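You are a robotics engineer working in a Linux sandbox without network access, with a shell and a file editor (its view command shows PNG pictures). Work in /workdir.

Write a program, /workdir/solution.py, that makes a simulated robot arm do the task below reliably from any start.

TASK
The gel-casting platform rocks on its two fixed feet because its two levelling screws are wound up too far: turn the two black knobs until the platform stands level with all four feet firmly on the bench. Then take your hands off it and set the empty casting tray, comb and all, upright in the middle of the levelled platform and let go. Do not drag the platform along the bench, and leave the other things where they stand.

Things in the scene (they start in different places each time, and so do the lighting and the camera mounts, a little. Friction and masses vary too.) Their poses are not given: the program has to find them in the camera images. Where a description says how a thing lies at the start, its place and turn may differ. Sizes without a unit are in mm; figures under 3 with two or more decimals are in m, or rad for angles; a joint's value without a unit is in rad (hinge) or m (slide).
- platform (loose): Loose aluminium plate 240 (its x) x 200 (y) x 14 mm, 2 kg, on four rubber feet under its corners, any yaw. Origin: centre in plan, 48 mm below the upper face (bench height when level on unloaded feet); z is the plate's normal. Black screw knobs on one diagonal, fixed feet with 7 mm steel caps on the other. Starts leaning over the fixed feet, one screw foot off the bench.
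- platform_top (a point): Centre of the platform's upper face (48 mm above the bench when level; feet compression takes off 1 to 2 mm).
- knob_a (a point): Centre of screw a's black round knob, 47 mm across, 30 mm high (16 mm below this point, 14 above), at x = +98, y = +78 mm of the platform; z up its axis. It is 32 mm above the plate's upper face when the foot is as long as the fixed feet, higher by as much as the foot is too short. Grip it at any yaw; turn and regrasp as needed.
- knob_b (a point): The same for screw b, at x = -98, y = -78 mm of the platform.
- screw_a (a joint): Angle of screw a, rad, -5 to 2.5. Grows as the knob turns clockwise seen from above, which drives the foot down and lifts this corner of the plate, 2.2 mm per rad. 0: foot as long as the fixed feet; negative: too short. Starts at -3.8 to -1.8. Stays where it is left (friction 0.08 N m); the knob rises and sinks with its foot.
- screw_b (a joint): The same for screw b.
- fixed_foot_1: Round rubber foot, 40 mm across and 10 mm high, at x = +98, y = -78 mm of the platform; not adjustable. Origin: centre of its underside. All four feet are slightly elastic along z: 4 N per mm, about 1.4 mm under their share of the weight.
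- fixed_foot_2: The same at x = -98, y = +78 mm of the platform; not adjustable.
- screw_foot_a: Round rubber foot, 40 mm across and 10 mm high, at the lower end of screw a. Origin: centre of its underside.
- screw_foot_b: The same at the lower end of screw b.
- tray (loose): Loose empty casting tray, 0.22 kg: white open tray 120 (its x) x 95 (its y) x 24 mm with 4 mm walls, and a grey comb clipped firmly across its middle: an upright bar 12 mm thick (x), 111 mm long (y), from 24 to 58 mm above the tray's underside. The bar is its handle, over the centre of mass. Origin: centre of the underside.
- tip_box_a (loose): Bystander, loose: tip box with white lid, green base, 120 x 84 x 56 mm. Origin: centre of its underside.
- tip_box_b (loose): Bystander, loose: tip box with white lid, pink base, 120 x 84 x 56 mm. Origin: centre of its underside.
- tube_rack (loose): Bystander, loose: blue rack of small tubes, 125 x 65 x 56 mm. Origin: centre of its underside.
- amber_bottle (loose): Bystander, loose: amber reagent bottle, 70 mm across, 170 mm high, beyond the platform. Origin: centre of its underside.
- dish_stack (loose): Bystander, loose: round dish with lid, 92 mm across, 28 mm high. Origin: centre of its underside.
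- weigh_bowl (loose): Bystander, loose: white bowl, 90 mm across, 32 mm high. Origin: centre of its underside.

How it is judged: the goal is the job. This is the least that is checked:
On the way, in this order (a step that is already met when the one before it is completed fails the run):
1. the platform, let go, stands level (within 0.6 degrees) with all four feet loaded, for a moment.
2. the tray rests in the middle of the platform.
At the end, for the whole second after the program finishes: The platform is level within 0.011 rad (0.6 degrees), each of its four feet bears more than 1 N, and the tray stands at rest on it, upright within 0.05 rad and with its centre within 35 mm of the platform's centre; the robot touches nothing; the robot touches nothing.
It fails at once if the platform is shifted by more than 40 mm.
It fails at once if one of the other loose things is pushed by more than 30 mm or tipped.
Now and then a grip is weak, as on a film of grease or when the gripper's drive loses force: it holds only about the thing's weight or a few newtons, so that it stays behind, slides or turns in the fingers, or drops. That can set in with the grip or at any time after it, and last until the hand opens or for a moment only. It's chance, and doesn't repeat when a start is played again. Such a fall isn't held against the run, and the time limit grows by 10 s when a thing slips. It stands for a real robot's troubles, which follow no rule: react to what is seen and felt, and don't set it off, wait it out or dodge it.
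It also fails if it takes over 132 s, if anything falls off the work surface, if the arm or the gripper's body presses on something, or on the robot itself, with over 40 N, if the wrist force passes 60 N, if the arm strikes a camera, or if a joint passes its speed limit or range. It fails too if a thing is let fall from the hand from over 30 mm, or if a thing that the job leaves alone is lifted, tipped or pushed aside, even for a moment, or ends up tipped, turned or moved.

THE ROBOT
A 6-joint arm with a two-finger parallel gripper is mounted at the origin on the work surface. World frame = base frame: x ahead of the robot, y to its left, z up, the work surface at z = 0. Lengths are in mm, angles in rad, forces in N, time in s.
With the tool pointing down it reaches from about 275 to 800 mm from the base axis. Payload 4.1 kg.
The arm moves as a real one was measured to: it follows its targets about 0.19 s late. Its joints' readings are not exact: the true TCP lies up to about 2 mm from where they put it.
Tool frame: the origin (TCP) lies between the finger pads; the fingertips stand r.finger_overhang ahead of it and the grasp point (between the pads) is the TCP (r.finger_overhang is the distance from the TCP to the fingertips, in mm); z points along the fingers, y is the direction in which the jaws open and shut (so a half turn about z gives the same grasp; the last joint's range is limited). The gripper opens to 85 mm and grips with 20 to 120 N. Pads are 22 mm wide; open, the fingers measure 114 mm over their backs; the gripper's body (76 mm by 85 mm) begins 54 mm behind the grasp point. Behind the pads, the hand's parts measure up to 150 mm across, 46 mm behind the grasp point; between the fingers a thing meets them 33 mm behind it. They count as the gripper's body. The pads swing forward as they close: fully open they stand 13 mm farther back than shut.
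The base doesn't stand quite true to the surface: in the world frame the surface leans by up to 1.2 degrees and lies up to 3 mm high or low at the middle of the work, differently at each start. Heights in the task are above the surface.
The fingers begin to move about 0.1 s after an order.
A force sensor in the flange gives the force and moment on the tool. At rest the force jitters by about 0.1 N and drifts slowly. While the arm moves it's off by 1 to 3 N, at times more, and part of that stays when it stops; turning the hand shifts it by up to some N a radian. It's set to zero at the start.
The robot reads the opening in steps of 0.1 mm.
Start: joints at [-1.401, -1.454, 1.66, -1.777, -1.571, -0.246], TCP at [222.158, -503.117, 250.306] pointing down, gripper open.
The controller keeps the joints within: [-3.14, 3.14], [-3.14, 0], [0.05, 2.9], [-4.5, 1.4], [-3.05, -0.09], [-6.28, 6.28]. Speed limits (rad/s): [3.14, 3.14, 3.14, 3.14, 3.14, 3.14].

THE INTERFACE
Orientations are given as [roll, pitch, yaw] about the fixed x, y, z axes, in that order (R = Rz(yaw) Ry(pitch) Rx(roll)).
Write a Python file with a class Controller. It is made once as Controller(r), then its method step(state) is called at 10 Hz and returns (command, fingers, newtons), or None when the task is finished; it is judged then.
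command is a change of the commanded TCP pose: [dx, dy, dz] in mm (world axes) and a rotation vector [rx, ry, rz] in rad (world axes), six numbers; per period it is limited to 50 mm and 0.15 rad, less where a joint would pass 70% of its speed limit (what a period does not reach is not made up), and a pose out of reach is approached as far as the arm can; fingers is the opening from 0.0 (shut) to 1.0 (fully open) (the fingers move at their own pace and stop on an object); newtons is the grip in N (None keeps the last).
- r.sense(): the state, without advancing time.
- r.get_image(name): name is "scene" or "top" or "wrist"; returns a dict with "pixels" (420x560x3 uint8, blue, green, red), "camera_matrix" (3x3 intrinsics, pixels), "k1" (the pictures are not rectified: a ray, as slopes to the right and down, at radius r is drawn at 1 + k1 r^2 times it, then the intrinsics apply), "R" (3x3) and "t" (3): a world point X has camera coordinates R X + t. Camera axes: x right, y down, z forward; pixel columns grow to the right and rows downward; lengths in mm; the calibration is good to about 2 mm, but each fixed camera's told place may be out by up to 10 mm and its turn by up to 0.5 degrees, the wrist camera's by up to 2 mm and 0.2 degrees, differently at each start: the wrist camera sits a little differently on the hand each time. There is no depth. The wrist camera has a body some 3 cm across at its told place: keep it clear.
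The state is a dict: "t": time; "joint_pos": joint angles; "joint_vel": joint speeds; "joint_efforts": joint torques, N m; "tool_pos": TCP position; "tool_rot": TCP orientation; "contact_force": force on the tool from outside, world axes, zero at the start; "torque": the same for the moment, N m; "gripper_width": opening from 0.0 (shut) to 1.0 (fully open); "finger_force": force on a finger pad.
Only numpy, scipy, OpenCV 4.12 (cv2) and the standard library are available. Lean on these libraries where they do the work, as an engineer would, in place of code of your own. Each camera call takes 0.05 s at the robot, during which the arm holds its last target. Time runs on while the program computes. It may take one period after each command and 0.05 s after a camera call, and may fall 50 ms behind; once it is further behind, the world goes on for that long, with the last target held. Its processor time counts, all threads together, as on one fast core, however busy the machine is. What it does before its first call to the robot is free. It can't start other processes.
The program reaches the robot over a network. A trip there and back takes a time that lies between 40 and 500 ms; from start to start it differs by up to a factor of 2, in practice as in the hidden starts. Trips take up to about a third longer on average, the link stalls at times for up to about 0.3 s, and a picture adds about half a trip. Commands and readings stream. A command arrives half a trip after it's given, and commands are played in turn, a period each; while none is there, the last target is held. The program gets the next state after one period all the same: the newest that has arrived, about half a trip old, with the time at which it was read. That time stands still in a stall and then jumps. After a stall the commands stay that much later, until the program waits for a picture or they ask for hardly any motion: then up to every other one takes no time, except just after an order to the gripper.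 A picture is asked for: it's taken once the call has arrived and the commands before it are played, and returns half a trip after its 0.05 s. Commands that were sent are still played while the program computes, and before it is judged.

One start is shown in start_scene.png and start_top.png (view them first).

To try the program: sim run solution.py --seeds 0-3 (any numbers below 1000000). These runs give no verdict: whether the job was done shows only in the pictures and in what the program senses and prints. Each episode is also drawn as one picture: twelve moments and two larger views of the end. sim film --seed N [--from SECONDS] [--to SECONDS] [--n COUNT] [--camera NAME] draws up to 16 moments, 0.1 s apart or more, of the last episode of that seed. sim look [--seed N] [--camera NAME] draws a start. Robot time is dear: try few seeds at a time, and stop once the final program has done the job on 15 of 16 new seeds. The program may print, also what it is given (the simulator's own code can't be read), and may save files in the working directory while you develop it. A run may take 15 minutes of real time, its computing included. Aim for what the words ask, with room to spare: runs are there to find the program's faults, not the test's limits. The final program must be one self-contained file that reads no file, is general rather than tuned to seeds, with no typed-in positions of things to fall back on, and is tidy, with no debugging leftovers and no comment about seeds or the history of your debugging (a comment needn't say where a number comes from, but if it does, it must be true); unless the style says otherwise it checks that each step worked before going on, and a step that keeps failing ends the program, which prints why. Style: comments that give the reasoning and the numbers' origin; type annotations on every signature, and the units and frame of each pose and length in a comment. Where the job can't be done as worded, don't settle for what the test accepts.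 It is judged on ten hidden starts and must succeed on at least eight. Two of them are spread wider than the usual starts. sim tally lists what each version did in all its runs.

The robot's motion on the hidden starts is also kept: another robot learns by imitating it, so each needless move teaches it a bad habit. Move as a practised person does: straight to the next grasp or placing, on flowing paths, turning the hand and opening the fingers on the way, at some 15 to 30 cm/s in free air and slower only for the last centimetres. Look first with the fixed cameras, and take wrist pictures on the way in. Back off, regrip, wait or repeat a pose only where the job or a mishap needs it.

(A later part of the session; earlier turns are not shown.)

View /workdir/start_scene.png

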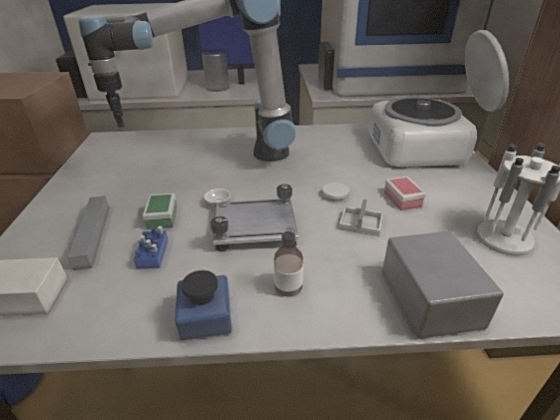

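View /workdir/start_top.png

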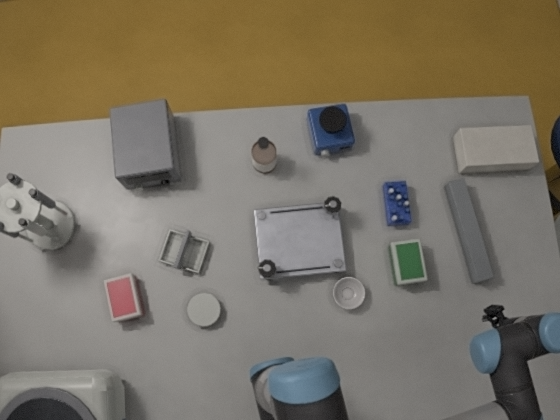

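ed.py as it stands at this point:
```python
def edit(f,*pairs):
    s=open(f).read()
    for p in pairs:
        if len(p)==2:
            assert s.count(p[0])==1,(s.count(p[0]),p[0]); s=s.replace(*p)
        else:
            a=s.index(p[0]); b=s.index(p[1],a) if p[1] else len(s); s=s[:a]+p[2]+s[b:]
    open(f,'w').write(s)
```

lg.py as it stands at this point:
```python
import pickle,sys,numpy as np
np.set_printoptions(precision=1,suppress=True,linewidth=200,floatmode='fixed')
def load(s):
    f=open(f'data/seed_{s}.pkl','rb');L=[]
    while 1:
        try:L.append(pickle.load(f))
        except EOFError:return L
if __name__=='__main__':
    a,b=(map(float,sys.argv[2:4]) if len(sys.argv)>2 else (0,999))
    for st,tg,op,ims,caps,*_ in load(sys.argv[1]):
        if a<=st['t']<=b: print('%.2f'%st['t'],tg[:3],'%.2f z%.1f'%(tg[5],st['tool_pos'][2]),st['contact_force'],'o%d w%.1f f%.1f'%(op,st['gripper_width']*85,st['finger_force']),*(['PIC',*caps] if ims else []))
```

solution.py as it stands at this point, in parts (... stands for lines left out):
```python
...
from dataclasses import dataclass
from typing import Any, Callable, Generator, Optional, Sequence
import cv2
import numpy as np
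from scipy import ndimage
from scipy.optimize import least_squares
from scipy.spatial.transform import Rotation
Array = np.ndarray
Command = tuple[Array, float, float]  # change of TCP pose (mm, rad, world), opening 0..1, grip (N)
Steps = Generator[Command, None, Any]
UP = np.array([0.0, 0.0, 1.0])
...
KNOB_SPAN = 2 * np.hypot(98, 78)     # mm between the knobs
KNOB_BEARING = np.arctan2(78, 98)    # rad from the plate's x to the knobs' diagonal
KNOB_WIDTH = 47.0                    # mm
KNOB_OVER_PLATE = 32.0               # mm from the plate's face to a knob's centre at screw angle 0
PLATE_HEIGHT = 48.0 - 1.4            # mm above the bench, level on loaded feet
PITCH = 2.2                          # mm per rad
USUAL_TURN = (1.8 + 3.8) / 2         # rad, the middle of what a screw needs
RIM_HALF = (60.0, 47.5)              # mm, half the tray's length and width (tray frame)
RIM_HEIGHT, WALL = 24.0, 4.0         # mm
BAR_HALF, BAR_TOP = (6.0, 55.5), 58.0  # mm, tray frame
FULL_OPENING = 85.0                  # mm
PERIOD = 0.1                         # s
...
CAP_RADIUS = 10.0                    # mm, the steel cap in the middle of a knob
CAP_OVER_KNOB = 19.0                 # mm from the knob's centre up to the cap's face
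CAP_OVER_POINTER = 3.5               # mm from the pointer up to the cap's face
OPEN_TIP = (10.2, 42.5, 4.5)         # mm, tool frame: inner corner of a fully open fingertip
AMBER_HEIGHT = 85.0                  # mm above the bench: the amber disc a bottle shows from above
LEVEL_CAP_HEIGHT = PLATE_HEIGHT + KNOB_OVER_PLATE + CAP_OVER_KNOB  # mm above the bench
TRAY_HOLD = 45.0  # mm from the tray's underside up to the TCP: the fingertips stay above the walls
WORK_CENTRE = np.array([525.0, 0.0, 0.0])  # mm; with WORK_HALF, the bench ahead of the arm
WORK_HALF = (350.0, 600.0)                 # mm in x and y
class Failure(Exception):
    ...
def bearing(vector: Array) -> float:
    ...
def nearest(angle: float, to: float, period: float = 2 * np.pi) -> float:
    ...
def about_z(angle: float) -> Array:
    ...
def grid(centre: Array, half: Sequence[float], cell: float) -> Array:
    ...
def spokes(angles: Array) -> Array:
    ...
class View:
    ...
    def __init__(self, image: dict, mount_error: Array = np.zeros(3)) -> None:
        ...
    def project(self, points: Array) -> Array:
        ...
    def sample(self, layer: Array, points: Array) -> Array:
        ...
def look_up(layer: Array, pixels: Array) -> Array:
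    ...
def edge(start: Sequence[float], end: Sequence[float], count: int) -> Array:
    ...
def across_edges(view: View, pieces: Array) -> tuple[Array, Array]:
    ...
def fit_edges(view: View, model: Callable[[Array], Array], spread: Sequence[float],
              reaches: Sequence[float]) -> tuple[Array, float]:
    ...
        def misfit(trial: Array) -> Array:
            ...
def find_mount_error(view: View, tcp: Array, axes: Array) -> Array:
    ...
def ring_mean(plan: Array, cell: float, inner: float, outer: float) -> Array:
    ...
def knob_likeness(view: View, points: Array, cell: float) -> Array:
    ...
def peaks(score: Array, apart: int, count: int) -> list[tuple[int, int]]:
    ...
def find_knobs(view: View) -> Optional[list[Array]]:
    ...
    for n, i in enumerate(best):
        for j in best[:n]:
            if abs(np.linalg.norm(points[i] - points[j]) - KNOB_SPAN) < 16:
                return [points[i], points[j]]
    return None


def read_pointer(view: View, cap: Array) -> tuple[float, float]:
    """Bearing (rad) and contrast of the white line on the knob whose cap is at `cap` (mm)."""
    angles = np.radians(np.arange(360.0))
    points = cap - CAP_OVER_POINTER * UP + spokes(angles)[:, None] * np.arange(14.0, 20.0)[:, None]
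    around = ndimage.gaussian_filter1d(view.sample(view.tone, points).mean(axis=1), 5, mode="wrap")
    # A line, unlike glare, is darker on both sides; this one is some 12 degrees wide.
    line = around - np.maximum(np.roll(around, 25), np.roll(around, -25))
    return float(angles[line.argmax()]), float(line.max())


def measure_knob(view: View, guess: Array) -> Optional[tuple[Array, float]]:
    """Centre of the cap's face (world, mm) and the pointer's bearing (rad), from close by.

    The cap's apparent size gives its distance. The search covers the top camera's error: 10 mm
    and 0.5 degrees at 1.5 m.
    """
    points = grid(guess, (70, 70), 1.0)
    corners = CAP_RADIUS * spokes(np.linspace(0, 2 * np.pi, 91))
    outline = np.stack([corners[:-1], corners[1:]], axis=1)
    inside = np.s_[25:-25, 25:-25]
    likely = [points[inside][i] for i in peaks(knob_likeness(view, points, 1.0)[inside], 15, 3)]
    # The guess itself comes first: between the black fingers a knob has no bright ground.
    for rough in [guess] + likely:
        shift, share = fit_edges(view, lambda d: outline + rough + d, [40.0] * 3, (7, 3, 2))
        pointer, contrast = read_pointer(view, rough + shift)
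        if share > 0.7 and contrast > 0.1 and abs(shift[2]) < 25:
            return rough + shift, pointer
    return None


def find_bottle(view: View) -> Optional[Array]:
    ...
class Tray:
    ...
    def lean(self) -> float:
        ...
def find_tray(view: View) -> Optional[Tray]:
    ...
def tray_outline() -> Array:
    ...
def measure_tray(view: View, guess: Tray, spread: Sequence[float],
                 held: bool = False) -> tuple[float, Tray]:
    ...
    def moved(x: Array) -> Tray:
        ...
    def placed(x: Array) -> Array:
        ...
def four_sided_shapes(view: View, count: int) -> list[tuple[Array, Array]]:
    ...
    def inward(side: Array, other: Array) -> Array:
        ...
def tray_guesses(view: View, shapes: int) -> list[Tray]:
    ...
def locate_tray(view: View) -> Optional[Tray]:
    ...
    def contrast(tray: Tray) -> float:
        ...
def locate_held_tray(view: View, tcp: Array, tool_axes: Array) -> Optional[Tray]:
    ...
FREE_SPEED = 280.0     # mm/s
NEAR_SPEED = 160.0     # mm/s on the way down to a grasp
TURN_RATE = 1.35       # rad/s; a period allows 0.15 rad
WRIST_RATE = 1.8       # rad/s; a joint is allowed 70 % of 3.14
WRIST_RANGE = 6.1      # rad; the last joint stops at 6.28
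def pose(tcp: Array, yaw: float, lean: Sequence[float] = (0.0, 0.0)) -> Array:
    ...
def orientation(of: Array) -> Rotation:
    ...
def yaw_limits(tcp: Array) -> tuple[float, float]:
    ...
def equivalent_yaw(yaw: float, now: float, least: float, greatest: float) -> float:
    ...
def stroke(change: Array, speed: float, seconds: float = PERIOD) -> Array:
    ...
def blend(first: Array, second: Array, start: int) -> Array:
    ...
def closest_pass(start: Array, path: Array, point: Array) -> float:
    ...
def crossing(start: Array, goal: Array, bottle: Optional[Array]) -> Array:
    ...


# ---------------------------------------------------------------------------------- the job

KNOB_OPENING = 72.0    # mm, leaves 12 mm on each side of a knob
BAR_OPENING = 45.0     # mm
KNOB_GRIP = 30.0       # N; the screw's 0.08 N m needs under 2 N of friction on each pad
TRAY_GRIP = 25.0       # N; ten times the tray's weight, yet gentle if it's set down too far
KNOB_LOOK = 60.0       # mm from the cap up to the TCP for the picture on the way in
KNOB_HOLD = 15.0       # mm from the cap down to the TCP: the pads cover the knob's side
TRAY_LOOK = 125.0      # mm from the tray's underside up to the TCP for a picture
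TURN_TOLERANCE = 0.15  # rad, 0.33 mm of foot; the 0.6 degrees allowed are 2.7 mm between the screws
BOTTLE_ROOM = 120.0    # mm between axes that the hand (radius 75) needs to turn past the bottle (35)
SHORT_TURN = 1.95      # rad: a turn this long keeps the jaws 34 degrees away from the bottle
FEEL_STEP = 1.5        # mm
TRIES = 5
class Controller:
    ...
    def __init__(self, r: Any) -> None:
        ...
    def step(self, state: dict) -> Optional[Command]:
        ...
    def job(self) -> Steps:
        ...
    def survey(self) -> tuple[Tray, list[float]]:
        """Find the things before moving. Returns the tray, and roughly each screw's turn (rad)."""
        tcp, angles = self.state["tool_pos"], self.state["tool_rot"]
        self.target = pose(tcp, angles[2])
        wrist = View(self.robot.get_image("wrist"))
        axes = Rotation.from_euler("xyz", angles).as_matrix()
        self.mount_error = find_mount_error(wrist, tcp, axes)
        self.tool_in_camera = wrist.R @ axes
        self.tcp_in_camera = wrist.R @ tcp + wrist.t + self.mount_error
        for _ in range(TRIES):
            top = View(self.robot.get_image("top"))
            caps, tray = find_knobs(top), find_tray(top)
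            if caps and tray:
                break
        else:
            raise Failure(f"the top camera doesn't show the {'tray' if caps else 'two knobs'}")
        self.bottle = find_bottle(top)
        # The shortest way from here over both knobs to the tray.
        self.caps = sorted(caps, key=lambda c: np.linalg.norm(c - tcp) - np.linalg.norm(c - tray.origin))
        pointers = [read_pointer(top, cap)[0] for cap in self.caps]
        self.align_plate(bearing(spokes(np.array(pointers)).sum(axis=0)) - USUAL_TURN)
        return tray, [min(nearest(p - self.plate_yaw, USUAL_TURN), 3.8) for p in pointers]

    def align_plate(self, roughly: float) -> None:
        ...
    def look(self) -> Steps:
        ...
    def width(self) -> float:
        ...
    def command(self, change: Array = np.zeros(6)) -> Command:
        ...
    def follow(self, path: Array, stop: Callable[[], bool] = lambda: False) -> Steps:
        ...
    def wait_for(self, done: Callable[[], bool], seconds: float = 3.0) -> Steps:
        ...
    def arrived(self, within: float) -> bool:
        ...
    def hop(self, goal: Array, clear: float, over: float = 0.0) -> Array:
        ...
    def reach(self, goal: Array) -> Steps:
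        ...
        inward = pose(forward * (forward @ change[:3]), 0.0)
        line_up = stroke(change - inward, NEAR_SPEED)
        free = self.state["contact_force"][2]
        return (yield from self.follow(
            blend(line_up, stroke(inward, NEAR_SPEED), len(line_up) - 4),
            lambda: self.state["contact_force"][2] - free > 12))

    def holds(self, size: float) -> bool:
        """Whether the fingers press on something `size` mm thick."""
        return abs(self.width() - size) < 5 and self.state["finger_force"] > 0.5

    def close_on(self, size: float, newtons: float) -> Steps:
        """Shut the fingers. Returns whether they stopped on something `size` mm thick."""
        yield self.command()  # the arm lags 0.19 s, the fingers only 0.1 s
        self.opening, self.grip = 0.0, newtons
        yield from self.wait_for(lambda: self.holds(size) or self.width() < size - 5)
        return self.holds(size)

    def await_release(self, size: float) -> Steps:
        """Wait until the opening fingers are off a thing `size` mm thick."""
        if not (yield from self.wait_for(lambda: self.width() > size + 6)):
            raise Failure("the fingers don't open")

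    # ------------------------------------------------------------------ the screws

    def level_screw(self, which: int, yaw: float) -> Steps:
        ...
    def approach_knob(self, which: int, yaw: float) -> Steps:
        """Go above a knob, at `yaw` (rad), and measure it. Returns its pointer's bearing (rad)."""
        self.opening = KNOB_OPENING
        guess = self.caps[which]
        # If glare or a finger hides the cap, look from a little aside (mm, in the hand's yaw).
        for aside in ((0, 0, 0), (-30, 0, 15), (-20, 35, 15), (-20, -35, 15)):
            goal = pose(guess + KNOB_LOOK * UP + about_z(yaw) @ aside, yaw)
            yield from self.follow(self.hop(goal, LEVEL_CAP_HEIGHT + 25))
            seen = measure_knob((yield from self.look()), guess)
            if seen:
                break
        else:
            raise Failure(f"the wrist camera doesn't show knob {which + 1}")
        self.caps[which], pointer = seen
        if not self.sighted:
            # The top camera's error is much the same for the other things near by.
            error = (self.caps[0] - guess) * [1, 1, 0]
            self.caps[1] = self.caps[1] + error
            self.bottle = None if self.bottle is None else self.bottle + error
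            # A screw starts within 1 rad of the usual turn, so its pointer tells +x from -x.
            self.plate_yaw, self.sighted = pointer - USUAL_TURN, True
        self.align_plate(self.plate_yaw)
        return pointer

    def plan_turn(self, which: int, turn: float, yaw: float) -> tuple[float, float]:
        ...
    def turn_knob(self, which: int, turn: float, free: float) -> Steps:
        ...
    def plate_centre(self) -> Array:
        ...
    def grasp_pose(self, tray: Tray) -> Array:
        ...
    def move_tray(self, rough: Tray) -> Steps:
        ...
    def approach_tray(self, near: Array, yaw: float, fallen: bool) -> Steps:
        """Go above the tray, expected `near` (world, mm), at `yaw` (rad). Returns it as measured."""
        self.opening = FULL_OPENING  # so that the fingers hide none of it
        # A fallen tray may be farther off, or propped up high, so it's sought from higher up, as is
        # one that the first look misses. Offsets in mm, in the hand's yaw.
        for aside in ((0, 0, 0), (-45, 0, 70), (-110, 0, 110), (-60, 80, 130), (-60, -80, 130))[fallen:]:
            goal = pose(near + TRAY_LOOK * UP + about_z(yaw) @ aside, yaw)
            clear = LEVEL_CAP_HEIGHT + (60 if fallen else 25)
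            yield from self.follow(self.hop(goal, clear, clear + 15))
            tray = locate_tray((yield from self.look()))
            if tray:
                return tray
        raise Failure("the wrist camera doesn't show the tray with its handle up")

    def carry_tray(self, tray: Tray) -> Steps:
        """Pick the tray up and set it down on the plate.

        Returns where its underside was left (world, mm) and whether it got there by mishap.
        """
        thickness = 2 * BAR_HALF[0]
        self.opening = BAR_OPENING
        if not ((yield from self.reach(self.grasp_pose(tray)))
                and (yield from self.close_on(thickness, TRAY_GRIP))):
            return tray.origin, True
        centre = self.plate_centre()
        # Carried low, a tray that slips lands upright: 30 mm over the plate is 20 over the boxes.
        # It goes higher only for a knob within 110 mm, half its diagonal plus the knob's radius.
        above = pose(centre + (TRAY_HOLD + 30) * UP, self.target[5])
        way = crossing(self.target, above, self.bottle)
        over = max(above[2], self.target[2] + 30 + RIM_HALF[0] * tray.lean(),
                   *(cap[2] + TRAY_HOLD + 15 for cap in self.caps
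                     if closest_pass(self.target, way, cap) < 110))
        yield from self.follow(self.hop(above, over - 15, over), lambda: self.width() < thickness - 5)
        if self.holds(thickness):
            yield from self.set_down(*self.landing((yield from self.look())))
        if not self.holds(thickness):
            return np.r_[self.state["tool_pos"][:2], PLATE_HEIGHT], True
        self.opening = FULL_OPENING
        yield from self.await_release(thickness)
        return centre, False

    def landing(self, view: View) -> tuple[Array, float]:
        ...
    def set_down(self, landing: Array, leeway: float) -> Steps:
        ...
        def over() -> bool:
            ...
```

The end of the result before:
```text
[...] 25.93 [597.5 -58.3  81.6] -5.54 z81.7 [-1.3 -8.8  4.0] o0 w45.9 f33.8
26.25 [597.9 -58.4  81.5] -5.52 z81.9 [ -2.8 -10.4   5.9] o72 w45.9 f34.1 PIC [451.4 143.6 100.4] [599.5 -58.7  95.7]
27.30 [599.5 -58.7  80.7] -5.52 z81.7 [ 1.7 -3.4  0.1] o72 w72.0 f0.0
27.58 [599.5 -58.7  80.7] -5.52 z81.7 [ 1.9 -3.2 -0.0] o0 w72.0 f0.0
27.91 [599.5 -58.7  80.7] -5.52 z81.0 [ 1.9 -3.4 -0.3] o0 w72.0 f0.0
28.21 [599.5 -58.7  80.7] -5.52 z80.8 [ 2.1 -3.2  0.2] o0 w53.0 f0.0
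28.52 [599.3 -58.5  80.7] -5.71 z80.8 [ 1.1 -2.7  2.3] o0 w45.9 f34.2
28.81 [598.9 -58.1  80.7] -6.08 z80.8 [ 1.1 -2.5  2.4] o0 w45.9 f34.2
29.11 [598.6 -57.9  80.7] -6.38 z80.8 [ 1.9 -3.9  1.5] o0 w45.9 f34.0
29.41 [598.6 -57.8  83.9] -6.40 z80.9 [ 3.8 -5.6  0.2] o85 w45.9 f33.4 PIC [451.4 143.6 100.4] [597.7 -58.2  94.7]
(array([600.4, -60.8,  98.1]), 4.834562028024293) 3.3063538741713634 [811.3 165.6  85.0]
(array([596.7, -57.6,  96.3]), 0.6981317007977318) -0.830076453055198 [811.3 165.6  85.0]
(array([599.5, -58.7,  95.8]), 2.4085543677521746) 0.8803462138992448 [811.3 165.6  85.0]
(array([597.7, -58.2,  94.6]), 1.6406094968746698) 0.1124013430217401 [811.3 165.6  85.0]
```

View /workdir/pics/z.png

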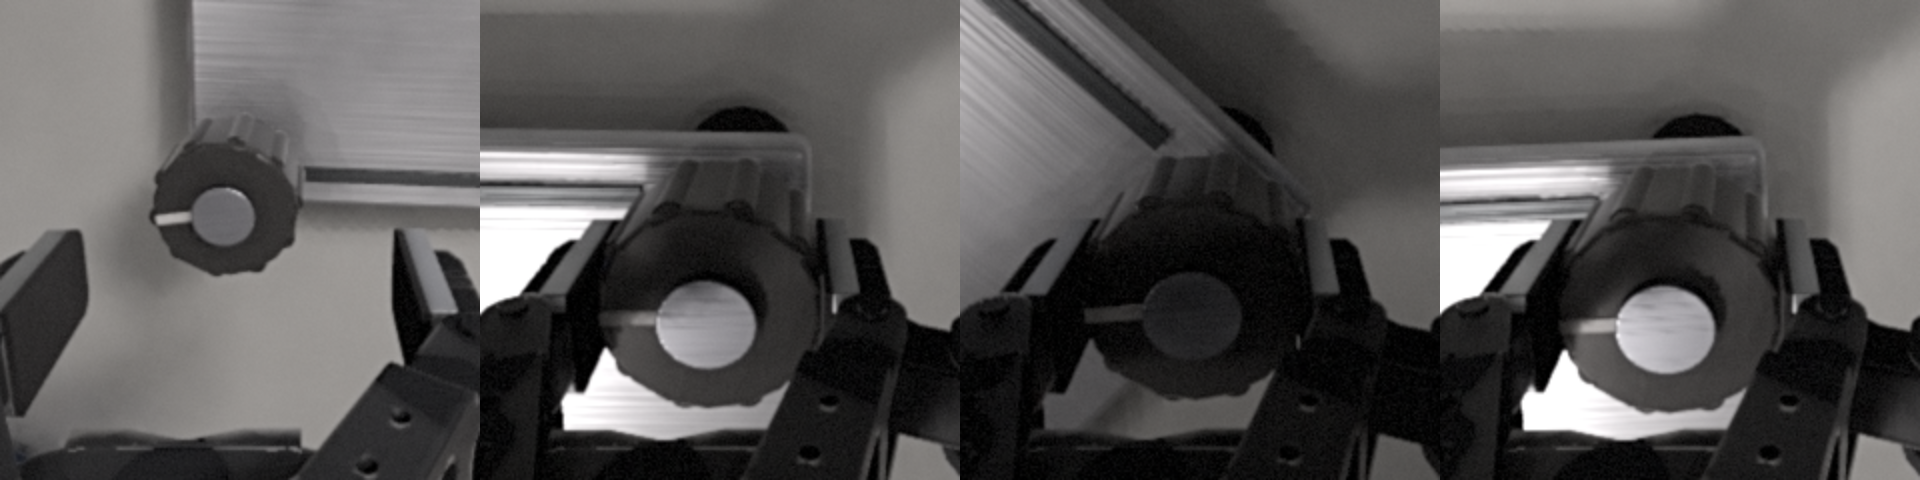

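```bash
cd /workdir; for s in 8 9 10 11; do mv data/seed_$s.pkl data/seed_j$s.pkl; done; python3 - <<'E'
from ed import edit
edit('part1.py',
("def read_pointer(","def measure_knob",'''def read_pointer(view: View, cap: Array, beside: float = 2.7) -> tuple[float, float]:
    """Bearing (rad) and contrast of the white line on the knob whose cap is at `cap` (world, mm).

    The line is 3 mm wide. Unlike glare or a gap between shadows, it has darker knob close by on
    both sides, all along: that is looked for `beside` (mm) its middle.
    """
    angles = np.radians(np.arange(360.0))
    points = cap - CAP_OVER_POINTER * UP + spokes(angles)[:, None] * np.arange(12.0, 20.0)[:, None]
    aside = beside * spokes(angles + np.pi / 2)[:, None]
    left, right = (view.sample(view.tone, points + 0.25 * a) - view.sample(view.tone, points + a)
                   for a in (aside, -aside))
    line = ndimage.gaussian_filter1d(np.minimum(left, right).mean(axis=1), 1.5, mode="wrap")
    return float(angles[line.argmax()]), float(line.max())


'''))
edit('part2.py',("read_pointer(top, cap)[0] for cap in self.caps]","read_pointer(top, cap, beside=5.5)[0] for cap in self.caps]  # two pixels"))
E
cat part1.py part2.py > solution.py; cat > t9.py <<'E'
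from lg import *
from solution import *
import glob,solution
g=ndimage.gaussian_filter1d; S=[]
def spy(a,*b,**k):
    r=g(a,*b,**k)
    if a.ndim==1:S.append(r)
    return r
ndimage.gaussian_filter1d=spy
for f in sorted(glob.glob('data/seed_*')):
    s=f[10:-4]; L=load(s); P=[(i,l,n) for n,l in enumerate(L) for i in l[3]]; o=[]; y=L[-1][6]
    top=View(P[1][0][1]); tp=['%.2f'%nearest(read_pointer(top,c,5.5)[0]-y,2.8) for c in L[0][4]]
    for i,l,n in P[2:]:
        caps=L[min(n+3,len(L)-1)][4]; d=[np.linalg.norm((i[3][:3]-c)[:2]) for c in caps]
        if min(d)>25: continue
        r=measure_knob(View(i[1],l[5]),caps[np.argmin(d)])
        x=np.roll(S[-1],-S[-1].argmax()); o.append('%5.2f(%.2f %.2f)'%(nearest(r[1]-y,2) if r else 99,x[0],x[20:-20].max()))
    print(s,tp,*o)
E
python3 t9.py
```

```text
0 ['2.86', '2.18']  2.84(0.82 0.01)  0.03(1.07 0.02)  2.02(0.95 0.02)  0.05(0.96 0.01)
1 ['3.65', '2.74']  3.73(0.86 -0.01)  0.03(0.99 0.00)  2.74(0.83 0.00)  0.03(0.96 0.01)  0.03(0.87 0.01)
2 ['2.64', '2.88']  2.59(0.97 0.02)  0.02(0.96 0.01)  2.76(1.01 -0.00)  0.06(1.15 0.07)
200 ['3.20', '2.91']  3.24(0.31 -0.00)  0.04(0.89 0.01)  2.92(0.60 0.02)  1.51(1.02 0.02)  0.03(0.83 0.02)
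206 ['3.29', '2.53']  3.24(0.66 0.00)  0.07(0.90 0.02)  2.42(0.43 0.01)  1.23(0.93 0.01)  0.03(0.96 0.03)
3 ['2.35', '3.34']  2.31(0.83 0.01)  0.03(0.81 0.02)  3.22(1.04 0.01)  0.04(1.08 0.02)
4 ['2.43', '2.83']  2.43(0.77 0.01)  0.06(0.92 0.01)  2.81(0.85 0.01)  0.06(0.76 0.02)
5 ['2.24', '3.16']  2.19(1.00 -0.00)  0.02(1.07 0.01)  3.18(0.95 0.01)  0.02(0.80 0.00)
i6 ['3.34', '1.82']  3.26(0.96 0.01)  2.64(0.81 0.02)  0.04(0.64 0.00)  1.88(0.96 0.01)  0.04(0.63 0.05)
i7 ['2.94', '3.69']  3.08(1.14 0.05)  2.45(0.35 0.02)  0.02(0.82 0.02)  3.79(0.77 0.02)  0.06(1.06 0.01)
i8 ['2.92', '2.41']  2.89(1.01 0.02)  0.48(0.95 0.04)  0.02(1.11 0.01)  2.36(0.74 -0.01)  0.06(0.83 0.00)
j10 ['3.62', '3.38']  3.53(1.01 0.00)  2.90(1.01 0.02)  0.08(0.96 0.02)  3.31(0.97 0.00)  0.06(0.38 0.01)  0.86(1.15 0.01)  0.04(0.48 0.01)
j11 ['2.53', '3.46']  2.46(0.69 0.01)  0.28(1.09 0.03)  0.05(1.00 0.03)  3.44(0.83 0.02)  0.02(1.00 0.02)
j8 ['2.92', '2.41']  2.89(1.01 0.02)  0.46(0.94 0.04)  0.01(1.11 0.01)  2.36(0.74 -0.01)  0.06(0.83 0.00)
j9 ['3.56', '1.90']  3.56(0.46 0.00)  2.91(0.84 0.02)  0.05(0.80 0.00)  1.88(0.65 0.01)  0.05(0.71 0.01)
```

```bash
cd /workdir; python3 - <<'E'
from ed import edit
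edit('part1.py',("contrast > 0.1 and","contrast > 0.15 and"))
edit('part2.py',
("    def holds(","    def await_release",'''    def holds(self, size: float) -> bool:
        """Whether the opening is that of fingers on something `size` mm thick."""
        return abs(self.width() - size) < 5

    def close_on(self, size: float, newtons: float) -> Steps:
        """Shut the fingers. Returns whether they stopped on something `size` mm thick."""
        yield self.command()  # the arm lags 0.19 s, the fingers only 0.1 s
        self.opening, self.grip = 0.0, newtons
        yield from self.wait_for(lambda: (self.holds(size) and self.state["finger_force"] > 0.5)
                                 or self.width() < size - 5)
        return self.holds(size)

'''),
("        # A fallen tray may be farther off","    def carry_tray",'''        for _ in range(2):
            # A fallen tray may be farther off, or propped up high, so it skips the closest look.
            for aside in TRAY_VIEWS[fallen:]:
                goal = pose(near + TRAY_LOOK * UP + about_z(yaw) @ aside, yaw)
                clear = CLEAR_HEIGHT + (35 if fallen else 0)
                yield from self.follow(self.hop(goal, clear, clear + 15))
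                tray = locate_tray((yield from self.look()))
                if tray:
                    return tray
            elsewhere = find_tray(View(self.robot.get_image("top")))
            if elsewhere is None:
                break
            near, fallen = elsewhere.origin, True
        raise Failure("no camera shows the tray with its handle up")

'''),
("        # If glare or a finger hides the cap, look from a little aside (mm, in the hand's yaw).\n        for aside in ((0, 0, 0), (-30, 0, 15), (-20, 35, 15), (-20, -35, 15)):","        for aside in KNOB_VIEWS:"),
("self.hop(goal, LEVEL_CAP_HEIGHT + 25)","self.hop(goal, CLEAR_HEIGHT)"),
("TRIES = 5\n",'''CLEAR_HEIGHT = LEVEL_CAP_HEIGHT + 25  # mm, world: a TCP height at which open fingers clear the knobs
TRIES = 5

# Where to look from (mm from the usual place, world axes turned by the hand's yaw). The later ones
# are used only if glare or the fingers hide the thing.
KNOB_VIEWS = ((0, 0, 0), (-30, 0, 15), (-20, 35, 30), (-20, -35, 30))
TRAY_VIEWS = ((0, 0, 0), (-45, 0, 70), (-110, 0, 110), (-60, 80, 130), (-60, -80, 130))
'''),
("        # Carried low, a tray that slips lands upright: 30 mm over the plate is 20 over the boxes.\n","        # Carry it low, so that it hasn't far to fall: 36 mm over the plate is 26 over the boxes.\n"),
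("(TRAY_HOLD + 30) * UP","(TRAY_HOLD + 36) * UP"),
("within 110 mm, half its diagonal plus the knob's radius.","within 110 mm (half its diagonal is 77, a knob's radius 24),\n        # or to lift all of it off whatever it has fallen on."),
("# N; ten times the tray's weight,","# N; over ten times the tray's weight,"),
)
E
cat part1.py part2.py > solution.py; python3 -m pyflakes solution.py 2>&1 | head; awk 'length>104' solution.py | wc -l; sed -n '/^# -* moving/,$p' solution.py
```

```text
2
# ---------------------------------------------------------------------------------- moving
# A pose is six numbers in the world frame: the TCP's x, y, z (mm), the hand's lean from pointing
# down (rotation vector about x and y, rad) and its yaw (rad, not wrapped, so that it tells how far
# the last joint is wound). A path is a row of pose changes, one for each period.

FREE_SPEED = 280.0     # mm/s
NEAR_SPEED = 160.0     # mm/s on the way down to a grasp
TURN_RATE = 1.35       # rad/s; a period allows 0.15 rad
WRIST_RATE = 1.8       # rad/s; a joint is allowed 70 % of 3.14
WRIST_RANGE = 6.1      # rad; the last joint stops at 6.28


def pose(tcp: Array, yaw: float, lean: Sequence[float] = (0.0, 0.0)) -> Array:
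    """A pose from its parts (mm, rad)."""
    return np.r_[tcp, lean, yaw]


def orientation(of: Array) -> Rotation:
    """The tool's orientation in a pose."""
    return Rotation.from_rotvec([of[3], of[4], 0]) * Rotation.from_euler("xyz", [np.pi, 0, of[5]])


def yaw_limits(tcp: Array) -> tuple[float, float]:
    """Least and greatest yaw (rad) that the last joint allows at `tcp` (world, mm).

    Pointing down, yaw = first joint - last joint. The hand is 133 mm to the side of the arm's
    plane (from the start pose).
    """
    first_joint = bearing(tcp) - np.arcsin(133 / np.hypot(*tcp[:2]))
    return first_joint - WRIST_RANGE, first_joint + WRIST_RANGE


def equivalent_yaw(yaw: float, now: float, least: float, greatest: float) -> float:
    """Of the yaws (rad) that give the same grasp, the one within limits that is nearest `now`."""
    options = nearest(yaw, now, np.pi) + np.pi * np.arange(-2, 3)
    return min((y for y in options if least <= y <= greatest), key=lambda y: abs(y - now))


def stroke(change: Array, speed: float, seconds: float = PERIOD) -> Array:
    """A straight path for a change of pose, at up to `speed` (mm/s), easing in and out."""
    seconds = max(seconds, np.linalg.norm(change[:3]) / speed, np.linalg.norm(change[3:]) / TURN_RATE)
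    pace = np.convolve(np.ones(int(np.ceil(seconds / PERIOD))), [1, 2, 2, 1])
    return np.outer(pace / pace.sum(), change)


def blend(first: Array, second: Array, start: int) -> Array:
    """Two paths as one, the second setting in `start` periods into the first."""
    path = np.zeros((max(len(first), start + len(second)), 6))
    path[:len(first)] = first
    path[start:start + len(second)] += second
    return path


def closest_pass(start: Array, path: Array, point: Array) -> float:
    """How near (mm, in plan) a path from pose `start` takes the TCP to a world point (mm)."""
    return float(np.linalg.norm((start + path.cumsum(axis=0))[:, :2] - point[:2], axis=1).min())


def crossing(start: Array, goal: Array, bottle: Optional[Array]) -> Array:
    """A path between two poses, bowed just enough to pass the bottle (world, mm), if there is one."""
    winding = (goal[5] - bearing(goal)) - (start[5] - bearing(start))
    straight = stroke(goal - start, FREE_SPEED, max(PERIOD, abs(winding) / WRIST_RATE))
    if bottle is None:
        return straight
    # 130 mm: the bottle's radius, half the tray's diagonal or the hand's width, and camera error.
    room = min(130.0, *(np.linalg.norm(end[:2] - bottle[:2]) - 1 for end in (start, goal)))
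    aside = spokes(np.array(bearing(goal - start) + np.pi / 2))
    aside *= np.sign(aside @ (start[:3] - bottle))
    arch = np.diff(np.sin(np.linspace(0, np.pi, len(straight) + 1)) ** 2)
    for bow in range(0, 100, 10):  # mm
        path = straight + bow * np.outer(arch, pose(aside, 0.0))
        if closest_pass(start, path, bottle) >= room:
            break
    return path


# ---------------------------------------------------------------------------------- the job

KNOB_OPENING = 72.0    # mm, leaves 12 mm on each side of a knob
BAR_OPENING = 45.0     # mm
KNOB_GRIP = 30.0       # N; the screw's 0.08 N m needs under 2 N of friction on each pad
TRAY_GRIP = 25.0       # N; over ten times the tray's weight, yet gentle if it's set down too far
KNOB_LOOK = 60.0       # mm from the cap up to the TCP for the picture on the way in
KNOB_HOLD = 15.0       # mm from the cap down to the TCP: the pads cover the knob's side
TRAY_LOOK = 125.0      # mm from the tray's underside up to the TCP for a picture
TURN_TOLERANCE = 0.15  # rad, 0.33 mm of foot; the 0.6 degrees allowed are 2.7 mm between the screws
BOTTLE_ROOM = 120.0    # mm between axes that the hand (radius 75) needs to turn past the bottle (35)
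SHORT_TURN = 1.95      # rad: a turn this long keeps the jaws 34 degrees away from the bottle
FEEL_STEP = 1.5        # mm
CLEAR_HEIGHT = LEVEL_CAP_HEIGHT + 25  # mm, world: a TCP height at which open fingers clear the knobs
TRIES = 5

# Where to look from (mm from the usual place, world axes turned by the hand's yaw). The later ones
# are used only if glare or the fingers hide the thing.
KNOB_VIEWS = ((0, 0, 0), (-30, 0, 15), (-20, 35, 30), (-20, -35, 30))
TRAY_VIEWS = ((0, 0, 0), (-45, 0, 70), (-110, 0, 110), (-60, 80, 130), (-60, -80, 130))


class Controller:
    """Runs the job as a generator that yields one command each period."""

    def __init__(self, r: Any) -> None:
        cv2.setNumThreads(1)  # all threads' time is counted, so more only add overhead
        self.robot = r
        self.state: dict = {}
        self.target = np.zeros(6)              # the pose commanded so far
        self.opening = FULL_OPENING            # mm, as ordered
        self.grip = KNOB_GRIP                  # N, as ordered
        self.mount_error = np.zeros(3)         # mm, wrist camera frame
        self.tcp_in_camera = np.zeros(3)       # mm, wrist camera frame
        self.tool_in_camera = np.eye(3)        # the tool's axes in that frame
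        self.bottle: Optional[Array] = None    # world, mm
        self.caps: list[Array] = []            # world, mm, in the order they are turned
        self.plate_yaw = 0.0                   # rad, bearing of the plate's +x
        self.sighted = False                   # whether the wrist camera has seen a knob yet
        self.steps = self.job()

    def step(self, state: dict) -> Optional[Command]:
        self.state = state
        try:
            return next(self.steps, None)
        except Failure as reason:
            print(f"Stopped: {reason}")
            return None

    def job(self) -> Steps:
        tray, turns = self.survey()
        # Both screws go clockwise, so wind the wrist back on the way there, just as far as the two
        # turns need; 0.4 rad covers the top camera's rough reading of the pointers.
        yaw = max(self.target[5], yaw_limits(self.caps[1])[0] + sum(turns) + 0.4)
        for which, turn in enumerate(turns):
            yield from self.level_screw(which, self.plan_turn(which, turn, yaw)[0])
            yaw = self.target[5]
        yield from self.move_tray(tray)

    def survey(self) -> tuple[Tray, list[float]]:
        """Find the things before moving. Returns the tray, and roughly each screw's turn (rad)."""
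        tcp, angles = self.state["tool_pos"], self.state["tool_rot"]
        self.target = pose(tcp, angles[2])
        wrist = View(self.robot.get_image("wrist"))
        axes = Rotation.from_euler("xyz", angles).as_matrix()
        self.mount_error = find_mount_error(wrist, tcp, axes)
        self.tool_in_camera = wrist.R @ axes
        self.tcp_in_camera = wrist.R @ tcp + wrist.t + self.mount_error
        for _ in range(TRIES):
            top = View(self.robot.get_image("top"))
            caps, tray = find_knobs(top), find_tray(top)
            if caps and tray:
                break
        else:
            raise Failure(f"the top camera doesn't show the {'tray' if caps else 'two knobs'}")
        self.bottle = find_bottle(top)
        # The shortest way from here over both knobs to the tray.
        self.caps = sorted(caps, key=lambda c: np.linalg.norm(c - tcp) - np.linalg.norm(c - tray.origin))
        pointers = [read_pointer(top, cap, beside=5.5)[0] for cap in self.caps]  # two pixels
        self.align_plate(bearing(spokes(np.array(pointers)).sum(axis=0)) - USUAL_TURN)
        return tray, [min(nearest(p - self.plate_yaw, USUAL_TURN), 3.8) for p in pointers]

    def align_plate(self, roughly: float) -> None:
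        """Take the plate's yaw from the knobs, which leave half a turn open: `roughly` (rad) decides."""
        self.plate_yaw = nearest(bearing(self.caps[0] - self.caps[1]) - KNOB_BEARING, roughly, np.pi)

    # ------------------------------------------------------------------ the hand

    def look(self) -> Steps:
        """Returns a wrist picture from the end of the last path, having checked that it got there."""
        view = View(self.robot.get_image("wrist"), self.mount_error)
        self.state = self.robot.sense()
        if not (yield from self.wait_for(lambda: self.arrived(4.0))):
            # What the arm doesn't reach isn't made up, so count on from where it really is.
            first, *_, last = self.state["joint_pos"]
            upright = pose(self.state["tool_pos"], first - last)
            lean = (Rotation.from_euler("xyz", self.state["tool_rot"]) * orientation(upright).inv())
            self.target = upright + np.r_[0, 0, 0, lean.as_rotvec()]
        return view

    def width(self) -> float:
        """The measured opening (mm)."""
        return self.state["gripper_width"] * FULL_OPENING

    def command(self, change: Array = np.zeros(6)) -> Command:
        """The command for one period's change of pose."""
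        turn = orientation(self.target + change) * orientation(self.target).inv()
        self.target = self.target + change
        return np.r_[change[:3], turn.as_rotvec()], self.opening / FULL_OPENING, self.grip

    def follow(self, path: Array, stop: Callable[[], bool] = lambda: False) -> Steps:
        """Play a path. Returns whether it got to the end without `stop` coming true."""
        for change in path:
            if stop():
                return False
            yield self.command(change)
        return True

    def wait_for(self, done: Callable[[], bool], seconds: float = 3.0) -> Steps:
        """Hold still until `done`, or for longer than the slowest link takes. Returns `done`."""
        yield from self.follow(np.zeros((round(seconds / PERIOD), 6)), done)
        return done()

    def arrived(self, within: float) -> bool:
        """Whether the TCP reads `within` (mm) of its target."""
        return bool(np.linalg.norm(self.state["tool_pos"] - self.target[:3]) < within)

    def hop(self, goal: Array, clear: float, over: float = 0.0) -> Array:
        """One flowing path to a pose: up, across from height `clear` on, by way of height `over`.

        Both heights are the TCP's (world, mm).
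        """
        goal = pose(goal[:3], np.clip(goal[5], *yaw_limits(goal)), goal[3:5])
        if self.target[2] >= clear:
            return crossing(self.target, goal, self.bottle)
        top = max(goal[2], clear + 1, over)
        up = stroke(pose((top - self.target[2]) * UP, 0.0), FREE_SPEED)
        down = stroke(pose((goal[2] - top) * UP, 0.0), NEAR_SPEED)
        across = crossing(self.target + up.sum(axis=0), goal - down.sum(axis=0), self.bottle)
        path = blend(up, across, int(np.searchsorted(self.target[2] + up[:, 2].cumsum(), clear)))
        return blend(path, down, len(path) - 2) if top > goal[2] else path

    def reach(self, goal: Array) -> Steps:
        """Go in to a grasp pose, lining up on the first part of the way. False if it met something."""
        change = goal - self.target
        forward = orientation(goal).apply(UP)
        inward = pose(forward * (forward @ change[:3]), 0.0)
        line_up = stroke(change - inward, NEAR_SPEED)
        free = self.state["contact_force"][2]
        return (yield from self.follow(
            blend(line_up, stroke(inward, NEAR_SPEED), len(line_up) - 4),
            lambda: self.state["contact_force"][2] - free > 12))

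    def holds(self, size: float) -> bool:
        """Whether the opening is that of fingers on something `size` mm thick."""
        return abs(self.width() - size) < 5

    def close_on(self, size: float, newtons: float) -> Steps:
        """Shut the fingers. Returns whether they stopped on something `size` mm thick."""
        yield self.command()  # the arm lags 0.19 s, the fingers only 0.1 s
        self.opening, self.grip = 0.0, newtons
        yield from self.wait_for(lambda: (self.holds(size) and self.state["finger_force"] > 0.5)
                                 or self.width() < size - 5)
        return self.holds(size)

    def await_release(self, size: float) -> Steps:
        """Wait until the opening fingers are off a thing `size` mm thick."""
        if not (yield from self.wait_for(lambda: self.width() > size + 6)):
            raise Failure("the fingers don't open")

    # ------------------------------------------------------------------ the screws

    def level_screw(self, which: int, yaw: float) -> Steps:
        """Bring one knob's pointer onto the plate's +x, coming in with the hand at `yaw` (rad)."""
        turn = nearest((yield from self.approach_knob(which, yaw)) - self.plate_yaw, USUAL_TURN)
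        needed = turn
        for _ in range(TRIES + 1):  # one more, as beside the bottle a turn takes two grips
            yaw, part = self.plan_turn(which, turn, self.target[5])
            if not (yield from self.reach(pose(self.caps[which] - KNOB_HOLD * UP, yaw))):
                turn = nearest((yield from self.approach_knob(which, yaw)) - self.plate_yaw, turn)
                continue
            free = self.state["contact_force"][2]
            if (yield from self.close_on(KNOB_WIDTH, KNOB_GRIP)):
                yield from self.turn_knob(which, part, free)
            # The fingers open while the picture is on its way. What the pointer shows counts, not
            # what the hand did: the knob may have slipped.
            self.opening = KNOB_OPENING
            yield self.command()
            seen = measure_knob((yield from self.look()), self.target[:3] + KNOB_HOLD * UP)
            yield from self.await_release(KNOB_WIDTH)
            if seen:
                self.caps[which], pointer = seen
            else:
                pointer = yield from self.approach_knob(which, self.target[5])
            turn = nearest(pointer - self.plate_yaw, turn - part / 2)
            if abs(turn) < TURN_TOLERANCE:
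                print(f"Screw {which + 1} turned from {-needed:.2f} to {-turn:.2f} rad.")
                return
        raise Failure(f"screw {which + 1} is still {turn:.2f} rad from level")

    def approach_knob(self, which: int, yaw: float) -> Steps:
        """Go above a knob, at `yaw` (rad), and measure it. Returns its pointer's bearing (rad)."""
        self.opening = KNOB_OPENING
        guess = self.caps[which]
        for aside in KNOB_VIEWS:
            goal = pose(guess + KNOB_LOOK * UP + about_z(yaw) @ aside, yaw)
            yield from self.follow(self.hop(goal, CLEAR_HEIGHT))
            seen = measure_knob((yield from self.look()), guess)
            if seen:
                break
        else:
            raise Failure(f"the wrist camera doesn't show knob {which + 1}")
        self.caps[which], pointer = seen
        if not self.sighted:
            # The top camera's error is much the same for the other things near by.
            error = (self.caps[0] - guess) * [1, 1, 0]
            self.caps[1] = self.caps[1] + error
            self.bottle = None if self.bottle is None else self.bottle + error
            # A screw starts within 1 rad of the usual turn, so its pointer tells +x from -x.
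            self.plate_yaw, self.sighted = pointer - USUAL_TURN, True
        self.align_plate(self.plate_yaw)
        return pointer

    def plan_turn(self, which: int, turn: float, yaw: float) -> tuple[float, float]:
        """The yaw nearest `yaw` at which to grip a knob, and how much of `turn` that does (rad)."""
        cap = self.caps[which]
        least, greatest = yaw_limits(cap)
        cramped = self.bottle is not None and np.linalg.norm((self.bottle - cap)[:2]) < BOTTLE_ROOM
        part = turn / np.ceil(abs(turn) / SHORT_TURN) if cramped else turn
        least, greatest = least + max(part, 0), greatest + min(part, 0)
        if cramped:  # halfway through, the hand's narrow side faces the bottle
            return equivalent_yaw(bearing(self.bottle - cap) + part / 2, yaw, least, greatest), part
        return float(np.clip(yaw, least, greatest)), part

    def turn_knob(self, which: int, turn: float, free: float) -> Steps:
        """Turn the held knob clockwise (rad), moving with it so as not to drag the platform.

        `free` (N) is the upward force reading before the grip.
        """
        cap = self.caps[which]
        # The knob sinks only as far as its foot is off the bench. The rest of the screw's travel
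        # tips the plate about the fixed feet, 122 mm away, and so swings the knob, 80 mm up, inward.
        standing = LEVEL_CAP_HEIGHT if which == 0 else self.caps[0][2]
        sink = np.clip(cap[2] - standing, 0, PITCH * max(turn, 0))
        inward = about_z(np.pi / 2 - 2 * KNOB_BEARING) @ (self.caps[1 - which] - cap) / KNOB_SPAN
        swing = (PITCH * turn - sink) * 80 / 122 * inward * [1, 1, 0]
        for change in stroke(pose(swing - sink * UP, -turn), NEAR_SPEED):
            # The bench's height is known only to some mm, so give way to force beyond the sensor's
            # 3 N of error, slowly, as the reading is up to a second old. Sideways, the reading
            # shifts too much with the hand's yaw to be of use.
            force = self.state["contact_force"][2] - free
            give = np.clip(0.03 * (force - np.clip(force, -3, 3)), -0.4, 0.4)  # mm
            yield self.command(change + pose(give * UP, 0.0))

    # ------------------------------------------------------------------ the tray

    def plate_centre(self) -> Array:
        """Centre of the levelled plate's upper face (world, mm)."""
        return (self.caps[0] + self.caps[1]) / 2 - (CAP_OVER_KNOB + KNOB_OVER_PLATE) * UP

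    def grasp_pose(self, tray: Tray) -> Array:
        """The pose that holds the middle of the tray's bar."""
        lean = Rotation.align_vectors(tray.axes[:, 2], UP)[0]
        tcp = tray.origin + TRAY_HOLD * tray.axes[:, 2]
        yaw = equivalent_yaw(bearing(lean.inv().apply(tray.axes[:, 1])), self.target[5],
                             *yaw_limits(tcp))
        return pose(tcp, yaw, lean.as_rotvec()[:2] if tray.lean() > 0.08 else (0.0, 0.0))

    def move_tray(self, rough: Tray) -> Steps:
        """Bring the tray to the middle of the plate, fetching it again if it slips."""
        tray = yield from self.approach_tray(rough.origin, self.grasp_pose(rough)[5], fallen=False)
        for _ in range(TRIES):
            last_known, fallen = yield from self.carry_tray(tray)
            tray = yield from self.approach_tray(last_known, self.target[5], fallen)
            off = tray.origin - self.plate_centre()
            # On the plate and clear of the knobs it can only stand flat; 0.08 rad is what a
            # picture can tell of that.
            if np.hypot(*off[:2]) < 15 and abs(off[2]) < 8 and tray.lean() < 0.08:
                print(f"The tray stands {np.hypot(*off[:2]):.1f} mm from the platform's centre.")
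                return
            print("The tray isn't in place; taking it again.")
        raise Failure("the tray can't be brought to the middle of the platform")

    def approach_tray(self, near: Array, yaw: float, fallen: bool) -> Steps:
        """Go above the tray, expected `near` (world, mm), at `yaw` (rad). Returns it as measured."""
        self.opening = FULL_OPENING  # so that the fingers hide none of it
        for _ in range(2):
            # A fallen tray may be farther off, or propped up high, so it skips the closest look.
            for aside in TRAY_VIEWS[fallen:]:
                goal = pose(near + TRAY_LOOK * UP + about_z(yaw) @ aside, yaw)
                clear = CLEAR_HEIGHT + (35 if fallen else 0)
                yield from self.follow(self.hop(goal, clear, clear + 15))
                tray = locate_tray((yield from self.look()))
                if tray:
                    return tray
            elsewhere = find_tray(View(self.robot.get_image("top")))
            if elsewhere is None:
                break
            near, fallen = elsewhere.origin, True
        raise Failure("no camera shows the tray with its handle up")

    def carry_tray(self, tray: Tray) -> Steps:
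        """Pick the tray up and set it down on the plate.

        Returns where its underside was left (world, mm) and whether it got there by mishap.
        """
        thickness = 2 * BAR_HALF[0]
        self.opening = BAR_OPENING
        if not ((yield from self.reach(self.grasp_pose(tray)))
                and (yield from self.close_on(thickness, TRAY_GRIP))):
            return tray.origin, True
        centre = self.plate_centre()
        # Carry it low, so that it hasn't far to fall: 36 mm over the plate is 26 over the boxes.
        # It goes higher only for a knob within 110 mm (half its diagonal is 77, a knob's radius 24),
        # or to lift all of it off whatever it has fallen on.
        above = pose(centre + (TRAY_HOLD + 36) * UP, self.target[5])
        way = crossing(self.target, above, self.bottle)
        over = max(above[2], self.target[2] + 30 + RIM_HALF[0] * tray.lean(),
                   *(cap[2] + TRAY_HOLD + 15 for cap in self.caps
                     if closest_pass(self.target, way, cap) < 110))
        yield from self.follow(self.hop(above, over - 15, over), lambda: self.width() < thickness - 5)
        if self.holds(thickness):
            yield from self.set_down(*self.landing((yield from self.look())))
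        if not self.holds(thickness):
            return np.r_[self.state["tool_pos"][:2], PLATE_HEIGHT], True
        self.opening = FULL_OPENING
        yield from self.await_release(thickness)
        return centre, False

    def landing(self, view: View) -> tuple[Array, float]:
        """The pose that stands the held tray on the plate, and how much lower (mm) that may be.

        The tray may have slid or turned between the fingers, so it's measured in a wrist picture.
        """
        tcp = view.R.T @ (self.tcp_in_camera - view.t)
        tray = locate_held_tray(view, tcp, view.R.T @ self.tool_in_camera)
        if tray is None:
            return self.target, self.target[2] - self.plate_centre()[2] - TRAY_HOLD + 6
        righting = Rotation.align_vectors(UP, tray.axes[:, 2] if tray.lean() > 0.08 else UP)[0]
        # Aim 0.5 mm low: the arm stops about that far short of its target, and a touch is wanted.
        return pose(self.plate_centre() + righting.apply(tcp - tray.origin) - 0.5 * UP, self.target[5],
                    righting.as_rotvec()[:2]), 10.0

    def set_down(self, landing: Array, leeway: float) -> Steps:
        """Lower the tray to a pose, then feel on for up to `leeway` (mm) until the plate bears it."""
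        free = self.state["contact_force"][2]

        def over() -> bool:
            # 3 N is more than the tray's weight (2.2 N) coming off the hand.
            return self.state["contact_force"][2] - free > 3.0 or not self.holds(2 * BAR_HALF[0])

        yield from self.follow(stroke(landing - self.target, 80.0),
                               lambda: self.state["contact_force"][2] - free > 8.0)
        # The feet give 16 N per mm and the force is known late, so each small step is waited for.
        for _ in np.arange(0, leeway, FEEL_STEP):
            yield from self.wait_for(lambda: self.arrived(1.0), 1.5)
            if over():
                return
            yield self.command(pose(-FEEL_STEP * UP, 0.0))
        # Still no force: the tray is down and a weak grip is sliding along its bar. The picture after
        # letting go checks that.
```

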